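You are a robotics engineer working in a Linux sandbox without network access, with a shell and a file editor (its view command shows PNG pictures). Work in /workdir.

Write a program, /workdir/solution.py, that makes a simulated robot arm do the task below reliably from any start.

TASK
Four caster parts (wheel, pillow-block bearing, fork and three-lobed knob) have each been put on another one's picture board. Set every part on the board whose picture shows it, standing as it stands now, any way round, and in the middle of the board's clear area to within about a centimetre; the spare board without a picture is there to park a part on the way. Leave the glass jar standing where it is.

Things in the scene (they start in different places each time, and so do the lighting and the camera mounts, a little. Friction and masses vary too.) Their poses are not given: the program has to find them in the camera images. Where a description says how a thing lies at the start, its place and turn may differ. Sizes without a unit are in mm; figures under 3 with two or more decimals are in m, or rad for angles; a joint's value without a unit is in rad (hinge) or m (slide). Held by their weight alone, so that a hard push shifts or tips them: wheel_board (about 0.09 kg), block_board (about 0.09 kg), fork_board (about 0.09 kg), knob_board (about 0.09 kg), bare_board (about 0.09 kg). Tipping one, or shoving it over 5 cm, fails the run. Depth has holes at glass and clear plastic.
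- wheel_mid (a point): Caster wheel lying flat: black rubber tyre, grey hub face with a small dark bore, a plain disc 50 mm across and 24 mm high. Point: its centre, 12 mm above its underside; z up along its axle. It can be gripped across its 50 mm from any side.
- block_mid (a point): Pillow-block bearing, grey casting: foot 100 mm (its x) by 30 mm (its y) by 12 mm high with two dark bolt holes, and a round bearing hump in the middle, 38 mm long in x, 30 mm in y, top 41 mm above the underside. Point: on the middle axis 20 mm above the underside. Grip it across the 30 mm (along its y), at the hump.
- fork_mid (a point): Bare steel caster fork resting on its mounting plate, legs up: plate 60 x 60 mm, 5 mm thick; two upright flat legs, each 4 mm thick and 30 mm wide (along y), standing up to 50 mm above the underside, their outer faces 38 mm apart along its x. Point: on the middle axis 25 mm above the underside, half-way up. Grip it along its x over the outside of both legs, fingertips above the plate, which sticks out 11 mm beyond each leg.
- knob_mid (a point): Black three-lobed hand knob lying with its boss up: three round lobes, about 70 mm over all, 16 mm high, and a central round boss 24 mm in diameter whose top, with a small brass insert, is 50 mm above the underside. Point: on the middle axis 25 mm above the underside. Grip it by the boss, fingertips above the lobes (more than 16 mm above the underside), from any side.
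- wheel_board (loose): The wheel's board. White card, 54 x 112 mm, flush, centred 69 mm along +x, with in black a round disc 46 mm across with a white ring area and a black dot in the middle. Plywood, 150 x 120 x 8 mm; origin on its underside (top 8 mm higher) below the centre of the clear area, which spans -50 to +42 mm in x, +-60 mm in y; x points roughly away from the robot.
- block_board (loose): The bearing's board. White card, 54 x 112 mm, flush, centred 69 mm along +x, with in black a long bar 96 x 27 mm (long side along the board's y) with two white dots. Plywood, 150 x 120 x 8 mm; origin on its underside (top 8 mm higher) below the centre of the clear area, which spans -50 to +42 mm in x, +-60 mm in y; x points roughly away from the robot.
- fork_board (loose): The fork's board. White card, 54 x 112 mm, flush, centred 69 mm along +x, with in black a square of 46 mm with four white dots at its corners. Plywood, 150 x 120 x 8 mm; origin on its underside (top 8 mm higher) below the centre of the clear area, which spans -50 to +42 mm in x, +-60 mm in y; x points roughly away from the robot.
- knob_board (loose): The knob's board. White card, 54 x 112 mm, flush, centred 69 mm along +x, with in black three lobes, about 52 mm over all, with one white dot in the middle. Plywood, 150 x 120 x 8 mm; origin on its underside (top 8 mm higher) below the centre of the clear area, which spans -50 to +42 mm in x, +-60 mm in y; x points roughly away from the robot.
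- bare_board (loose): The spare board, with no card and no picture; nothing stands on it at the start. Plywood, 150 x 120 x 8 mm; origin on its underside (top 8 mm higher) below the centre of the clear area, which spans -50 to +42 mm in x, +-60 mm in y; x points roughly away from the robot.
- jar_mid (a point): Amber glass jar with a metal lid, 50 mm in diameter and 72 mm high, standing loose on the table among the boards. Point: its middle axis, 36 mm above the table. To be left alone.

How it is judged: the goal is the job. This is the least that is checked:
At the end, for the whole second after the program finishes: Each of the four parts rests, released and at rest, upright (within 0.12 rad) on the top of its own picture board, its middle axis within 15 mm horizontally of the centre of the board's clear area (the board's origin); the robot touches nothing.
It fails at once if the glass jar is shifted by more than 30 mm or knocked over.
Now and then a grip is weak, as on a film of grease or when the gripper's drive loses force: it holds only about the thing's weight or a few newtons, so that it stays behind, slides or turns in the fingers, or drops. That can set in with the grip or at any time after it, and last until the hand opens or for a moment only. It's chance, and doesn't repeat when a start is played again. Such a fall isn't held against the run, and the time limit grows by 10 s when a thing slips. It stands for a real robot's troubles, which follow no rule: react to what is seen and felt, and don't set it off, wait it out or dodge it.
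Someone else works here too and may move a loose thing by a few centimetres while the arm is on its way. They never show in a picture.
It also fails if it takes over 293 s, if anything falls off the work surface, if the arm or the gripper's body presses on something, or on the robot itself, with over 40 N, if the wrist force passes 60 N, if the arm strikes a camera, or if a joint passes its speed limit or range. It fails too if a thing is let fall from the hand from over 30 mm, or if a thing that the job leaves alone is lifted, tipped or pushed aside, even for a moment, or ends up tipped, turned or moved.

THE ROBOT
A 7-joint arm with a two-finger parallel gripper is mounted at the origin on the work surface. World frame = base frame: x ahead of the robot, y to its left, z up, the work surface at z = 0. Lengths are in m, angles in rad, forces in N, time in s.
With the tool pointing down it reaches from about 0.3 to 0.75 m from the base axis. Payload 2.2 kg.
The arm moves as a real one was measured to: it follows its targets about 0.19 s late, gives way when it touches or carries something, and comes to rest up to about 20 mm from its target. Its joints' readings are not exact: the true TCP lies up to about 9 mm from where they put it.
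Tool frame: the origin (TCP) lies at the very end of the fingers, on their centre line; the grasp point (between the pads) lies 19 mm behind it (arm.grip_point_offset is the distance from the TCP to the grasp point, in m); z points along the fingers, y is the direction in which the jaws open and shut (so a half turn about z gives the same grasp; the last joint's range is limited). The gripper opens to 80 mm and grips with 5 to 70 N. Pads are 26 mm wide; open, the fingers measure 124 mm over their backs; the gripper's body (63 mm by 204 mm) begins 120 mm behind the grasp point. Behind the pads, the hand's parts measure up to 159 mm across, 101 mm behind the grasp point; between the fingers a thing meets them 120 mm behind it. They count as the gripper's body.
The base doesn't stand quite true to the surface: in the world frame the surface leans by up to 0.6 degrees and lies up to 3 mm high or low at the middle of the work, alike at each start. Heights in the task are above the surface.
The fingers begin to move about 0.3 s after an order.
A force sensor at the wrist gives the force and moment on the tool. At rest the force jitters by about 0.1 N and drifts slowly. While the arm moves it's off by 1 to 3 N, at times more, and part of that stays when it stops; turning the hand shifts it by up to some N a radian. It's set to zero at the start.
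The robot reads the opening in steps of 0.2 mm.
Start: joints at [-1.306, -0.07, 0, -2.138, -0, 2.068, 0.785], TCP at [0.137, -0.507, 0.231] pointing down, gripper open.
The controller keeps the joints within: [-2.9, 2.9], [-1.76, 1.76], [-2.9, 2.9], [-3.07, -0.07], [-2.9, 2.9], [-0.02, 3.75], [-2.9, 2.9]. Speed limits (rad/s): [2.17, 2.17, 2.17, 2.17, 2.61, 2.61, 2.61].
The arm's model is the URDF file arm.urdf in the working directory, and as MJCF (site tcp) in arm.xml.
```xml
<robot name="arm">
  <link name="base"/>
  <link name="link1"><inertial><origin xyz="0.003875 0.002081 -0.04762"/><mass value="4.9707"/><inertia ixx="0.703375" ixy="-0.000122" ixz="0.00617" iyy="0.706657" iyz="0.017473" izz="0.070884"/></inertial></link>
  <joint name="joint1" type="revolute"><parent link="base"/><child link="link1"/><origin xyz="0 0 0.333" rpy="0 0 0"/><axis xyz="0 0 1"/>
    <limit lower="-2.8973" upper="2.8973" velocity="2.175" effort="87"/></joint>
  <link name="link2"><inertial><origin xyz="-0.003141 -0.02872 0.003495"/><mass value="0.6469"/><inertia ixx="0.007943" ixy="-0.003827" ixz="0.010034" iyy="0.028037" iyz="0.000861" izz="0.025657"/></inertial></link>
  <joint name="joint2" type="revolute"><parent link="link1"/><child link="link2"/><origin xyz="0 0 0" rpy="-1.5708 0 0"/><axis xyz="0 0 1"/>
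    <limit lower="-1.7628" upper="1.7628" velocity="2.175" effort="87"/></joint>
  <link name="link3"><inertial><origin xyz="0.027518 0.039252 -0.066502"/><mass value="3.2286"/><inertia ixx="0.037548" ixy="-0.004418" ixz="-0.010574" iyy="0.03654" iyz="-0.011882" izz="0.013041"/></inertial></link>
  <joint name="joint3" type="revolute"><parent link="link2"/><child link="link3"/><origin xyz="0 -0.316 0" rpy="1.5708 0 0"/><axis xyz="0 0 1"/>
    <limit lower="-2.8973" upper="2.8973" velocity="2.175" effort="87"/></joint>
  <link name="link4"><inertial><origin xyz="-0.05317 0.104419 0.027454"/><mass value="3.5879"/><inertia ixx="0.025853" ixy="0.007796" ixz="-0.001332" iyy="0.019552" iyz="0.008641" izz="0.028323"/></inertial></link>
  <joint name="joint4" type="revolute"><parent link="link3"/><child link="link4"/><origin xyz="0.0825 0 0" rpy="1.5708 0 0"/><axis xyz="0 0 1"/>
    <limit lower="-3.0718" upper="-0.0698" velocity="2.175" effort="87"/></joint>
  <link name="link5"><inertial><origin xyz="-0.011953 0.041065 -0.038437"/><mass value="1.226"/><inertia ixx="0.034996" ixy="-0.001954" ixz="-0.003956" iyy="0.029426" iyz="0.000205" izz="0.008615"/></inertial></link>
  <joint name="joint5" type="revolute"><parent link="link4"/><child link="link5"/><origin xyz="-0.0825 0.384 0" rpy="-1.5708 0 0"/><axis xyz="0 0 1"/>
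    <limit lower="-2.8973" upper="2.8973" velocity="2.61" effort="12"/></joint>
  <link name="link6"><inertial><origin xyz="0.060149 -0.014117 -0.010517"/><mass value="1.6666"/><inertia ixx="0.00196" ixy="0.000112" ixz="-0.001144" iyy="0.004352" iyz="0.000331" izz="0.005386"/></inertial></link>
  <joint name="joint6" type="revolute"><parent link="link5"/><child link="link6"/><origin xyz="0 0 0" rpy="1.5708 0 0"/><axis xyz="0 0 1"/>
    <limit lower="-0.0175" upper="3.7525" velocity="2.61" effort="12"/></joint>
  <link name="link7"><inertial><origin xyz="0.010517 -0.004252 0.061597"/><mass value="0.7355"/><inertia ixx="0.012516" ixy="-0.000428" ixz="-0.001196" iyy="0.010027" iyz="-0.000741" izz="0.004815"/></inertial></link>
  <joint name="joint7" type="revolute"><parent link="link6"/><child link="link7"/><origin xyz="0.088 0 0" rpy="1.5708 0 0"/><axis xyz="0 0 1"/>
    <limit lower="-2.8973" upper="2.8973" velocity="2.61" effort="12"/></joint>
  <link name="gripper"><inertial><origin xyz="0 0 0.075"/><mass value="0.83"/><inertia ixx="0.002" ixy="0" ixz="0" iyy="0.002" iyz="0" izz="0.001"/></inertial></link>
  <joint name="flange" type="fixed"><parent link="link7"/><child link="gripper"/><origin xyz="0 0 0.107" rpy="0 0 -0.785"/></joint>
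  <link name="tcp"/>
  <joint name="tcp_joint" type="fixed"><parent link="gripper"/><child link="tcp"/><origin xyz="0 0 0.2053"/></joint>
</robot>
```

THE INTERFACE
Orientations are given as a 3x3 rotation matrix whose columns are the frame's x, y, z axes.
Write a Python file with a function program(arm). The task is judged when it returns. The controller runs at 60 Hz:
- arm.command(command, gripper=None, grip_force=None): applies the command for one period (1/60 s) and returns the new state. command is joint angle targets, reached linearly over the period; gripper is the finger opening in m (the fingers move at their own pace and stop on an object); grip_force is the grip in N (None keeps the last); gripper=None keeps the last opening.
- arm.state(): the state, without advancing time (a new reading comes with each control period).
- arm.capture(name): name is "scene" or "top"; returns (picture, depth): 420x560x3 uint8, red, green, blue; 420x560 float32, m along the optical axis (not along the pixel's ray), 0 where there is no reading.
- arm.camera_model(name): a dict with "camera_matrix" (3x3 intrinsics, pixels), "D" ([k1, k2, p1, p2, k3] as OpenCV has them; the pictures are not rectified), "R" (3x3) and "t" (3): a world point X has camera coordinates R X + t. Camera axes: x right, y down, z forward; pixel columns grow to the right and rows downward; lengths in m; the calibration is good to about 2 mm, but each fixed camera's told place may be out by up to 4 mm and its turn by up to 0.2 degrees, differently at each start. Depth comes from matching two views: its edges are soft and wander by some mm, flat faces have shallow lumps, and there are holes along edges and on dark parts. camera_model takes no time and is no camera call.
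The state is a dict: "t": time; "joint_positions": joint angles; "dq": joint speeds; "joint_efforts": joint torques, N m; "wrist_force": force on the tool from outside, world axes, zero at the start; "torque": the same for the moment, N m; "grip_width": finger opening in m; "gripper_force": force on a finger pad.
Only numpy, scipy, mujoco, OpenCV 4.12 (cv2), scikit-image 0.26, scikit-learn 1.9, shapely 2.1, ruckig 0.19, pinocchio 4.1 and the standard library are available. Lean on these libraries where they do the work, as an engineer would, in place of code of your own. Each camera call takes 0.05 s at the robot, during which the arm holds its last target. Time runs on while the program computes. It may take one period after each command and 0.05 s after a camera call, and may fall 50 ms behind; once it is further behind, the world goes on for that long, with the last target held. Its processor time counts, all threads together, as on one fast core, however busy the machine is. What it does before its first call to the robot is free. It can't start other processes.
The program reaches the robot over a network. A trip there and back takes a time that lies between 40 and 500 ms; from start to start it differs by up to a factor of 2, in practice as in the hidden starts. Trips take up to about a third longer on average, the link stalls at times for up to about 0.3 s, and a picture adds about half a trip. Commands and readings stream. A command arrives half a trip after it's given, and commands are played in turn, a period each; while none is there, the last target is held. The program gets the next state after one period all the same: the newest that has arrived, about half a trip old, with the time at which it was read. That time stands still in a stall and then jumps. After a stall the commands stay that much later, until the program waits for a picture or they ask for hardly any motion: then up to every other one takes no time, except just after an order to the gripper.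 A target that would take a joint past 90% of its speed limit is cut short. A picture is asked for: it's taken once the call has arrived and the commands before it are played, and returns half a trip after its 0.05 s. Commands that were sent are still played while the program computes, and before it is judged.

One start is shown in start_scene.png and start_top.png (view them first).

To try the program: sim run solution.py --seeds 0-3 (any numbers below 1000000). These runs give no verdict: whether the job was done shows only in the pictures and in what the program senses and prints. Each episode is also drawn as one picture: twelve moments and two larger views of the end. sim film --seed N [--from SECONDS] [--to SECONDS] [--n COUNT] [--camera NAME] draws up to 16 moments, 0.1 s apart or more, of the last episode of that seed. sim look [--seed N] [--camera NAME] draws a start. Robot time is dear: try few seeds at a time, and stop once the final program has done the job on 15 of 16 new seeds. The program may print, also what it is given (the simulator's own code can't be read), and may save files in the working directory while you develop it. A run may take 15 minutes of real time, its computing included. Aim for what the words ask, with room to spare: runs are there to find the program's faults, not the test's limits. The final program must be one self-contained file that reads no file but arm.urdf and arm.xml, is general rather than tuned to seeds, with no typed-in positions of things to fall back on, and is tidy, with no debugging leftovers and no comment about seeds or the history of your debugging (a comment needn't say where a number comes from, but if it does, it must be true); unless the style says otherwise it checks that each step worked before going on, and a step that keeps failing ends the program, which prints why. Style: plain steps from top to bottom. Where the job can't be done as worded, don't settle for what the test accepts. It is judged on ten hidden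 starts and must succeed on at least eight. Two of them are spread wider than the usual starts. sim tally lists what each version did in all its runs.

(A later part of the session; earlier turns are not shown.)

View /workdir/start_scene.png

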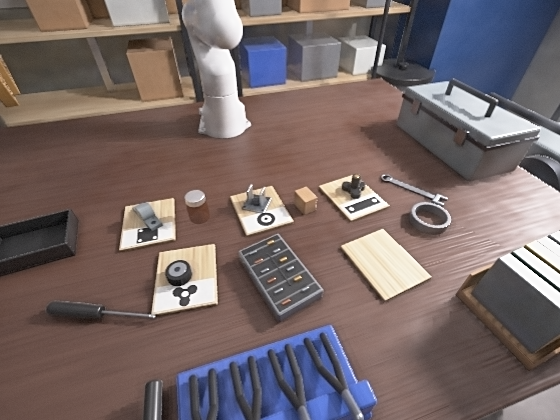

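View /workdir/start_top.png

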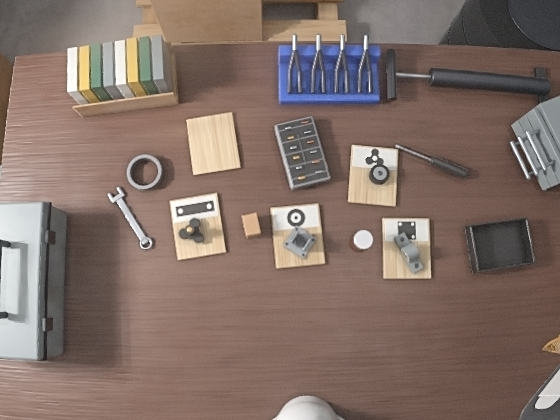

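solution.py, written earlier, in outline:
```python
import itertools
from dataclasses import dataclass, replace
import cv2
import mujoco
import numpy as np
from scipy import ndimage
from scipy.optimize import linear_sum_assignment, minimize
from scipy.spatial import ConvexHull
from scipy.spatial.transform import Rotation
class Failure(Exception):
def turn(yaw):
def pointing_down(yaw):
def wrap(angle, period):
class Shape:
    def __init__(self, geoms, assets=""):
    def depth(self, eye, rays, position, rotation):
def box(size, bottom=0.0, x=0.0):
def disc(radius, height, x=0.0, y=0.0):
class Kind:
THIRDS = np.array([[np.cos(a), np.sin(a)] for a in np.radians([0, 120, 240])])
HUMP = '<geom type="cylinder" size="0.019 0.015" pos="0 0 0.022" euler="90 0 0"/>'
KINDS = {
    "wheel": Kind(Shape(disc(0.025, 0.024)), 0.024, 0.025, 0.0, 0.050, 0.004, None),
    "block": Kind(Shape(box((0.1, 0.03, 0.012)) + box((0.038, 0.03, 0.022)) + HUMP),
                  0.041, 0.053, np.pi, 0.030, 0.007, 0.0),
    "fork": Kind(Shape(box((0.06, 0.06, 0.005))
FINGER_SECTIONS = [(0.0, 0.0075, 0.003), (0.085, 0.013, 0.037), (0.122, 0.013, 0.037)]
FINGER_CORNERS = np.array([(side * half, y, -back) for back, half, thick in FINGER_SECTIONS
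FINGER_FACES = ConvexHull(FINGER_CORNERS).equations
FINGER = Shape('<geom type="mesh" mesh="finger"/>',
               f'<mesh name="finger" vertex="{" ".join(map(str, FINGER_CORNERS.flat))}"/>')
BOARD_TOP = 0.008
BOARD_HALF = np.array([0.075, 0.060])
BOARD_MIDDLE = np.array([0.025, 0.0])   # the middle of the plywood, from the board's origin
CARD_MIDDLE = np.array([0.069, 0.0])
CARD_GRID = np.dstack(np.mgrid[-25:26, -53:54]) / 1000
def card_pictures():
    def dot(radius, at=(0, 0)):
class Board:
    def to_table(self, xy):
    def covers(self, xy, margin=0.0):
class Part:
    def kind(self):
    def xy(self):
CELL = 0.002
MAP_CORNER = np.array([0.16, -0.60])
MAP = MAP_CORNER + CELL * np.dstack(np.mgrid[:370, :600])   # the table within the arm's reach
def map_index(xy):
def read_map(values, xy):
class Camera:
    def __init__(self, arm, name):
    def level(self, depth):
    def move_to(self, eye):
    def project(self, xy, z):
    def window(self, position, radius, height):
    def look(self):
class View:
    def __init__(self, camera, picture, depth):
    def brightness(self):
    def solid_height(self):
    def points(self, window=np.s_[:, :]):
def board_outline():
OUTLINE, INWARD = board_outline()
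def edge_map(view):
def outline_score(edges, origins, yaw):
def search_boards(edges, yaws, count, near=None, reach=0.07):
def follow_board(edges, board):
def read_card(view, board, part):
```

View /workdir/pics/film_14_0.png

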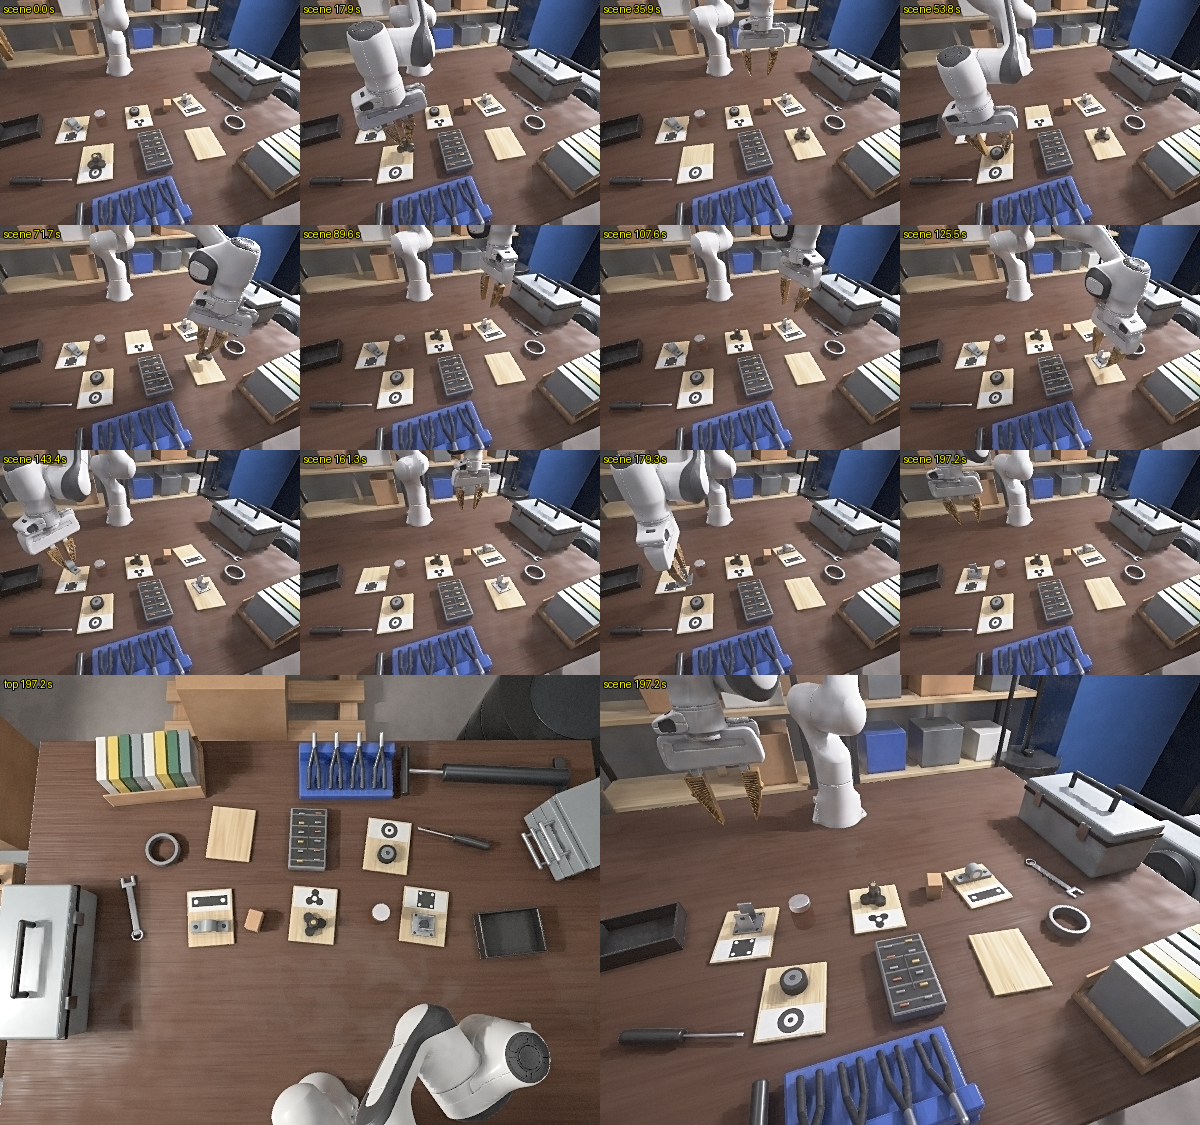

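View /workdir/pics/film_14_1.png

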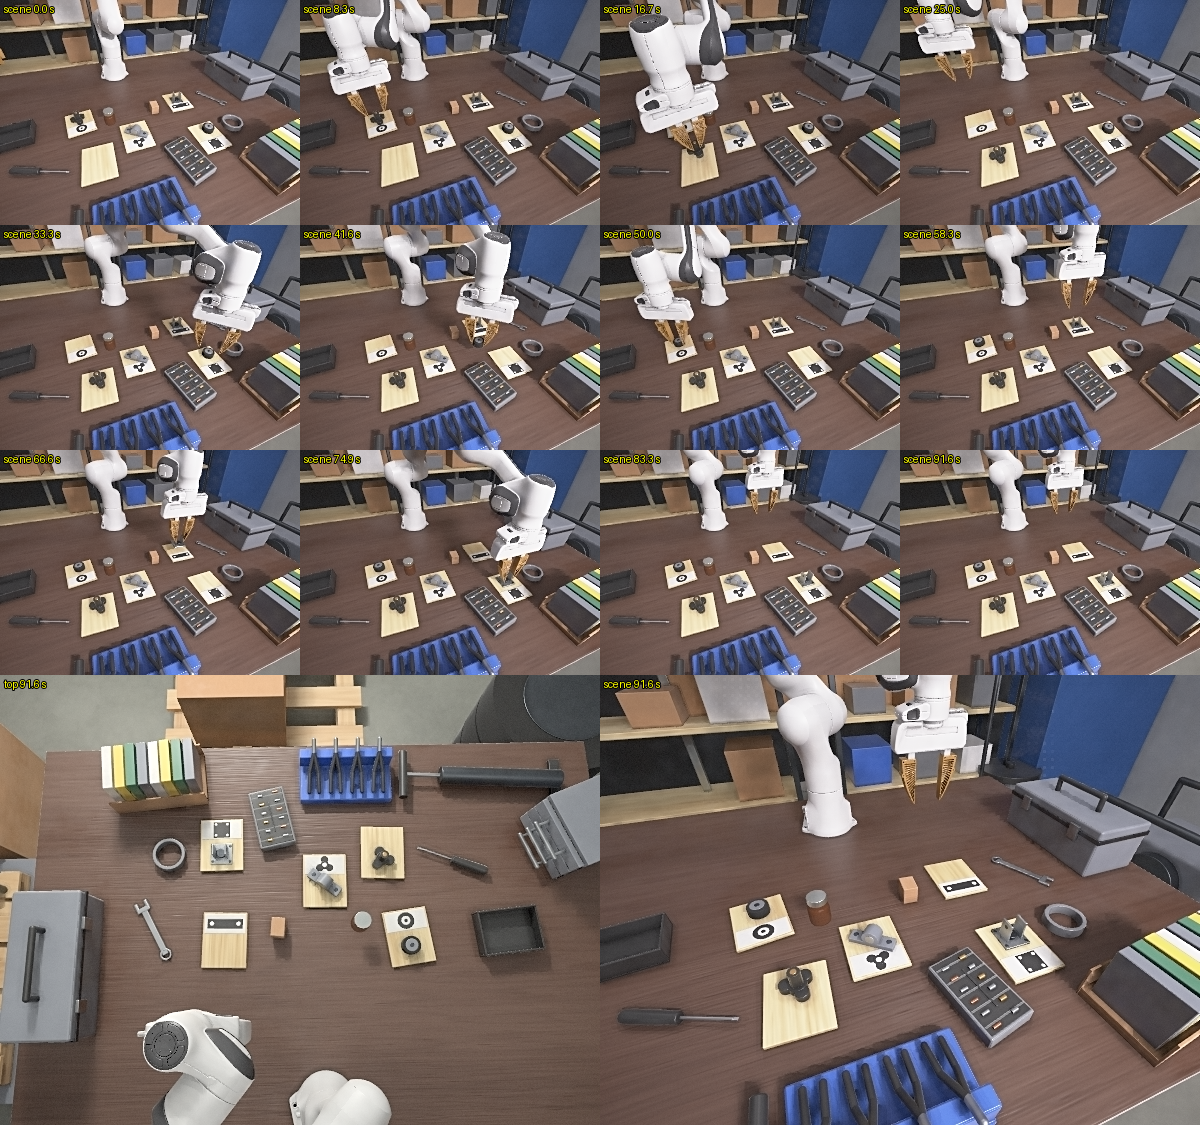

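```bash
cd /workdir; cat > replay.py <<'E'
from solution import *
import pickle,sys
np.set_printoptions(precision=1,suppress=True,linewidth=190)
class A:
    def __init__(s,k): s.d=pickle.load(open(f'data/r{k}.pkl','rb'));s.i=0
    def camera_model(s,n): return s.d[n+'_model']
    def capture(s,n):
        c=s.d['caps'][s.i];assert c[0]==n;s.i+=1;return c[1]
    def state(s): return s.d['caps'][0][2]
def trace(a,t0,t1,n=6):
    r=Robot(a)
    for q,g,s in a.d['log'][::n]:
        if t0<s['t']<t1: print(round(s['t'],2),r.kinematics(s['joint_positions'])[0]*1e3,g,round(s['grip_width']*1e3,1),round(s['gripper_force'],1),s['wrist_force'])
def surveys(a):
    b=Bench(a);b.identify();yield b
    for n,_,P in a.d['B'][1:]:
        a.i=n-2
        b.parts={k:Part(k,*v) for k,v in P.items()};b.survey();yield b
E
cat > t2.py <<'E'
from replay import *
a=A(37694)
for b in surveys(a):
    o=b.obstacles('block');p=b.parts['block'];o=o[np.linalg.norm(o[:,:2]-p.xy,axis=1)<.07];print(len(o),(o[:,2].max(initial=0)*1e3).round(1))
a=A(39114);trace(a,84,112,15)
for k in(39114,37694):
  a=A(k);b=Bench(a);b.identify();r=Robot(a)
  for n,c,s in a.d['caps']:
    p,R,_=r.kinematics(s['joint_positions'])
    if n=='scene' and p[0]>.3:
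        p[2]-=b.scene.table@[*p[:2],1];x=fit_fingers(View(b.scene,*c),p,R,s['grip_width'],0 if p[2]>.11 else p[2]+.04)
        f=np.arctan2(*(b.scene.eye[:2]-p[:2])[::-1])
        print(p*1e3,round(np.degrees(np.arctan2(R[1,0],R[0,0])-f)),round(s['grip_width']*1e3),None if x is None else (x-p)*1e3)
E
python t2.py
```

```text
6 16.2
1 14.9
2 17.7
6 16.0
4 14.6
5 14.7
11 15.0
1 15.1
84.03 [297.  224.4 142.8] 0.064 64.0 0.0 [-0.1 -1.  -1.2]
84.28 [230.8 257.4 144.6] 0.064 64.0 0.0 [-1.8  1.6  0.1]
86.55 [194.2 264.3 146.5] 0.078 64.0 0.0 [-0.6 -0.3  0. ]
86.78 [194.2 264.3 146.5] 0.078 64.0 0.0 [-0.7 -0.1 -0.2]
87.06 [194.2 264.3 146.5] 0.078 64.0 0.0 [-0.6 -0.4 -0.2]
87.3 [196.7 264.2 146.3] 0.078 76.9 0.0 [-0.8  0.5  0.1]
87.58 [205.3 266.7 146.6] 0.078 78.0 0.0 [-1.  -0.5 -0. ]
87.83 [220.3 271.3 147.3] 0.078 78.0 0.0 [-0.4 -1.3  0.5]
88.07 [240.6 276.3 147.9] 0.078 78.0 0.0 [ 0.4 -1.5 -0. ]
88.34 [271.3 281.9 148.1] 0.078 78.0 0.0 [-0.7  0.2  0. ]
88.58 [301.2 285.2 148. ] 0.078 78.0 0.0 [-1.1  1.3 -2.3]
88.79 [331.2 286.4 147.7] 0.078 78.0 0.0 [-2.2 -2.6  1.5]
89.09 [369.3 285.5 146.2] 0.078 78.0 0.0 [-2.9 -1.3  0.3]
89.33 [397.4 282.4 145.9] 0.078 78.0 0.0 [ 0.3 -0.7  0.3]
89.53 [416.9 279.2 145.1] 0.078 78.0 0.0 [-2.5  0.2  0.6]
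89.85 [438.  275.7 144.3] 0.078 78.0 0.0 [ 0.  -1.   0.4]
90.08 [448.1 273.7 143.9] 0.078 78.0 0.0 [-0.4 -0.5 -0.1]
90.36 [452.7 273.3 143.5] 0.078 78.0 0.0 [-0.6 -0.9 -0.3]
90.57 [453.1 273.5 143.5] 0.078 78.0 0.0 [-0.4 -1.  -0.2]
91.5 [453.2 273.5 143.5] 0.078 78.0 0.0 [-0.6 -0.9 -0.1]
91.83 [453.2 273.5 143.5] 0.078 78.0 0.0 [-0.5 -0.9 -0.1]
92.08 [453.  273.4 142.8] 0.078 78.0 0.0 [-0.4 -1.1  0. ]
92.13 [453.2 273.6 141.5] 0.078 78.0 0.0 [-0.3 -1.   1.2]
92.41 [452.7 273.6 115.2] 0.078 78.0 0.0 [-1.2 -0.4 -0.9]
92.84 [452.2 274.5  84.2] 0.078 78.0 0.0 [ 0.1 -1.1  0.2]
93.08 [452.3 274.7  81.6] 0.078 78.0 0.0 [-0.5 -1.2  0. ]
93.33 [452.6 274.9  78.5] 0.078 78.0 0.0 [-0.4 -0.9  0.5]
93.59 [452.2 274.7  63.6] 0.078 78.0 0.0 [-0.8 -0.7  0.1]
93.79 [452.  274.6  48.8] 0.078 78.0 0.0 [ 1.  -0.8 -0.1]
94.08 [451.8 274.6  33.2] 0.078 78.0 0.0 [-0.9 -0.9  0.3]
94.31 [451.6 274.5  30.2] 0.078 78.0 0.0 [-0.  -0.7  0.3]
94.54 [451.7 274.6  30.3] 0.0 78.0 0.0 [-0.2 -0.9  0. ]
94.78 [451.7 274.6  30.3] 0.0 78.0 0.0 [-0.1 -0.8 -0.1]
95.05 [451.7 274.6  30.3] 0.0 78.0 0.0 [-0.2 -0.7  0.1]
95.34 [451.7 274.6  30.3] 0.0 56.4 0.0 [-0.1 -0.9  0.3]
95.59 [452.  274.8  30.4] 0.0 36.3 39.8 [-0.8 -1.   1. ]
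95.91 [452.  274.8  30.4] 0.0 36.3 39.8 [-0.6 -1.1  0.8]
96.16 [452.  274.8  30.4] 0.0 36.3 39.8 [-0.4 -1.2  0.8]
96.4 [452.  274.8  30.4] 0.0 36.3 39.8 [-0.4 -1.1  0.8]
96.64 [451.7 274.6  30.6] 0.0 36.3 39.8 [-0.3 -0.6 -1.8]
96.89 [451.9 274.9  40.6] 0.0 36.3 39.8 [ 0.1 -0.6 -1.8]
97.08 [453.6 275.8  56. ] 0.0 37.2 11.8 [-0.6 -0.2 -1.4]
97.36 [454.3 276.2  80.4] 0.0 3.3 0.0 [ 0.2 -0.1  0.6]
97.62 [454.3 276.1  86.5] 0.0 0.5 0.0 [-0.2 -1.   0.1]
97.91 [454.1 276.1  86.4] 0.0 0.5 0.0 [ 0.  -1.1 -0.1]
98.15 [453.2 275.5  94.6] 0.0 0.5 0.0 [ 0.5 -1.1 -1.2]
98.41 [454.4 276.1 130.6] 0.0 0.5 0.0 [-0.4 -1.3  0.5]
98.66 [454.1 275.9 144.5] 0.0 0.5 0.0 [-0.3 -0.7  0. ]
98.89 [451.6 274.9 142.3] 0.0 0.5 0.0 [-0.4 -0.9  0.4]
99.16 [446.8 276.7 138.2] 0.0 0.5 0.0 [ 0.6 -1.2  0.8]
99.39 [436.5 280.5 137.7] 0.0 0.5 0.0 [ 0.1 -1.6  0.8]
99.62 [419.1 285.  138.1] 0.0 0.5 0.0 [ 0.1 -1.5  1.9]
99.89 [392.8 289.8 138.7] 0.0 0.5 0.0 [ 0.6 -1.3  0.8]
100.15 [360.8 293.2 138.9] 0.0 0.5 0.0 [ 0.4 -1.3 -0.5]
100.42 [323.5 293.8 139.6] 0.0 0.5 0.0 [-0.5 -0.6 -0.2]
100.66 [290.1 291.2 140.2] 0.0 0.5 0.0 [ 0.3  0.1 -0.1]
100.9 [259.2 285.8 140.8] 0.0 0.5 0.0 [-0.7  0.8 -0.4]
101.15 [232.7 278.8 141.4] 0.0 0.5 0.0 [-0.2  0.4 -0.6]
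101.33 [217.8 273.8 141.9] 0.0 0.5 0.0 [ 0.  -1.2 -0.5]
101.62 [202.9 267.8 142.4] 0.0 0.5 0.0 [-0.5 -1.1 -0.3]
103.83 [196.  264.1 142.9] 0.078 0.5 0.0 [-0.4  0.1  0.1]
104.08 [196.  264.1 142.9] 0.078 0.5 0.0 [-0.6 -0.1 -0. ]
104.33 [196.  264.1 142.9] 0.078 0.5 0.0 [-0.5  0.2 -0.1]
104.56 [196.  264.2 142.9] 0.078 8.2 0.0 [-0.5 -0.2  0.1]
104.78 [199.  265.4 143.2] 0.078 29.4 0.0 [-1.  -0.1  0.1]
105.04 [209.4 268.8 143.8] 0.078 56.1 0.0 [-0.9 -0.3  0.9]
105.3 [227.4 274.  144.5] 0.078 77.2 0.0 [-0.4 -0.6 -0.1]
105.57 [251.6 279.9 144.6] 0.078 78.0 0.0 [-1.1 -0.8 -0.7]
105.8 [280.1 284.5 145. ] 0.078 78.0 0.0 [-1.2 -0.6  0.3]
105.99 [306.3 287.1 144.7] 0.078 78.0 0.0 [-1.8 -0.3  1.1]
106.23 [340.6 288.5 144. ] 0.078 78.0 0.0 [-1.  -0.4 -1.1]
106.58 [387.  286.1 142.4] 0.078 78.0 0.0 [ 0.4 -0.2  0.2]
106.83 [414.1 282.6 141.5] 0.078 78.0 0.0 [ 0.3 -1.2  1.4]
107.08 [433.6 279.4 140.6] 0.078 78.0 0.0 [ 0.  -0.5  0.3]
107.33 [446.6 277.2 139.9] 0.078 78.0 0.0 [ 0.4 -0.6  0.5]
107.54 [451.6 276.7 139.6] 0.078 78.0 0.0 [-0.2 -0.7  0.3]
107.83 [453.  276.9 139.5] 0.078 78.0 0.0 [-0.4 -1.  -0.2]
108.88 [453.  276.9 139.5] 0.078 78.0 0.0 [-0.5 -0.9  0.3]
109.12 [453.  276.9 139.5] 0.078 78.0 0.0 [-0.8 -0.9  0.2]
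109.39 [452.9 276.9 139.3] 0.078 78.0 0.0 [-0.3 -1.   0.1]
109.62 [452.9 276.9 131.4] 0.078 78.0 0.0 [-0.7 -0.9  1.2]
109.9 [451.3 276.6  99.2] 0.078 78.0 0.0 [ 0.7 -0.   0.4]
110.16 [450.  276.6  77.6] 0.078 78.0 0.0 [-0.2 -0.8 -1. ]
110.39 [450.4 276.9  77.2] 0.078 78.0 0.0 [-0.4 -0.7 -0. ]
110.66 [451.1 277.3  70.7] 0.078 78.0 0.0 [-0.3 -0.4 -0. ]
110.89 [450.6 277.1  54. ] 0.078 78.0 0.0 [-0.1 -1.2  0.3]
111.15 [450.4 277.   37. ] 0.078 78.0 0.0 [-0.7 -0.7 -1.1]
111.41 [450.3 277.   30.2] 0.078 78.0 0.0 [-0.2 -0.7  0.1]
111.62 [450.3 277.   29.6] 0.078 78.0 0.0 [-0.2 -1.   0.3]
111.83 [450.3 277.   29.6] 0.0 78.0 0.0 [-0.1 -1.1  0.1]
[ 674.  -187.6  246.7] 0 64 [ 4.1  4.3 -7.7]
[673.7 239.3  71.1] 53 21 [ 2.1  3.1 -5.1]
[449.6  -4.9 137.9] -6 80 [ 1.9  4.8 -4.8]
[ 636.7 -192.5   44.7] -23 46 [ 2.3  3.8 -1.3]
[670.2 240.8 134.9] -1 64 [ 2.5  5.6 -3.1]
[446.9  12.7  71. ] -40 21 [2.7 4.2 4.8]
[453.2 273.5 135.2] 141 78 [2.7 3.4 1.5]
[453.  276.9 131.2] 140 78 [2.5 3.6 1.8]
[675.2 237.5  64.9] 143 36 [ 2.2  4.2 -5.9]
[ 447.3 -286.5  135.1] 22 48 [ 3.1  3.  -3.7]
[440.4 283.1  51.8] 127 28 [ 2.5  2.7 -2.8]
[674.8 237.1 132. ] 143 78 [2.7 4.4 0.2]
[ 441.8 -279.6   74.5] 63 36 [ 3.2  2.3 -4. ]
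[ 397.5 -234.9  128.4] 4 64 [-5.4  7.6 -9.3]
[ 630.2 -176.9   72.3] 4 21 [-5.7  8.3 -9.7]
[653.6 286.9 137.8] 4 80 None
[ 390.2 -240.8   54.7] -34 47 [-5.5  7.9 -6.8]
[413.8 256.2 142.4] 28 78 [-7.   9.2 -3. ]
[661.3 268.6  73.2] 48 36 [-7.6 10.5 -6.7]
```

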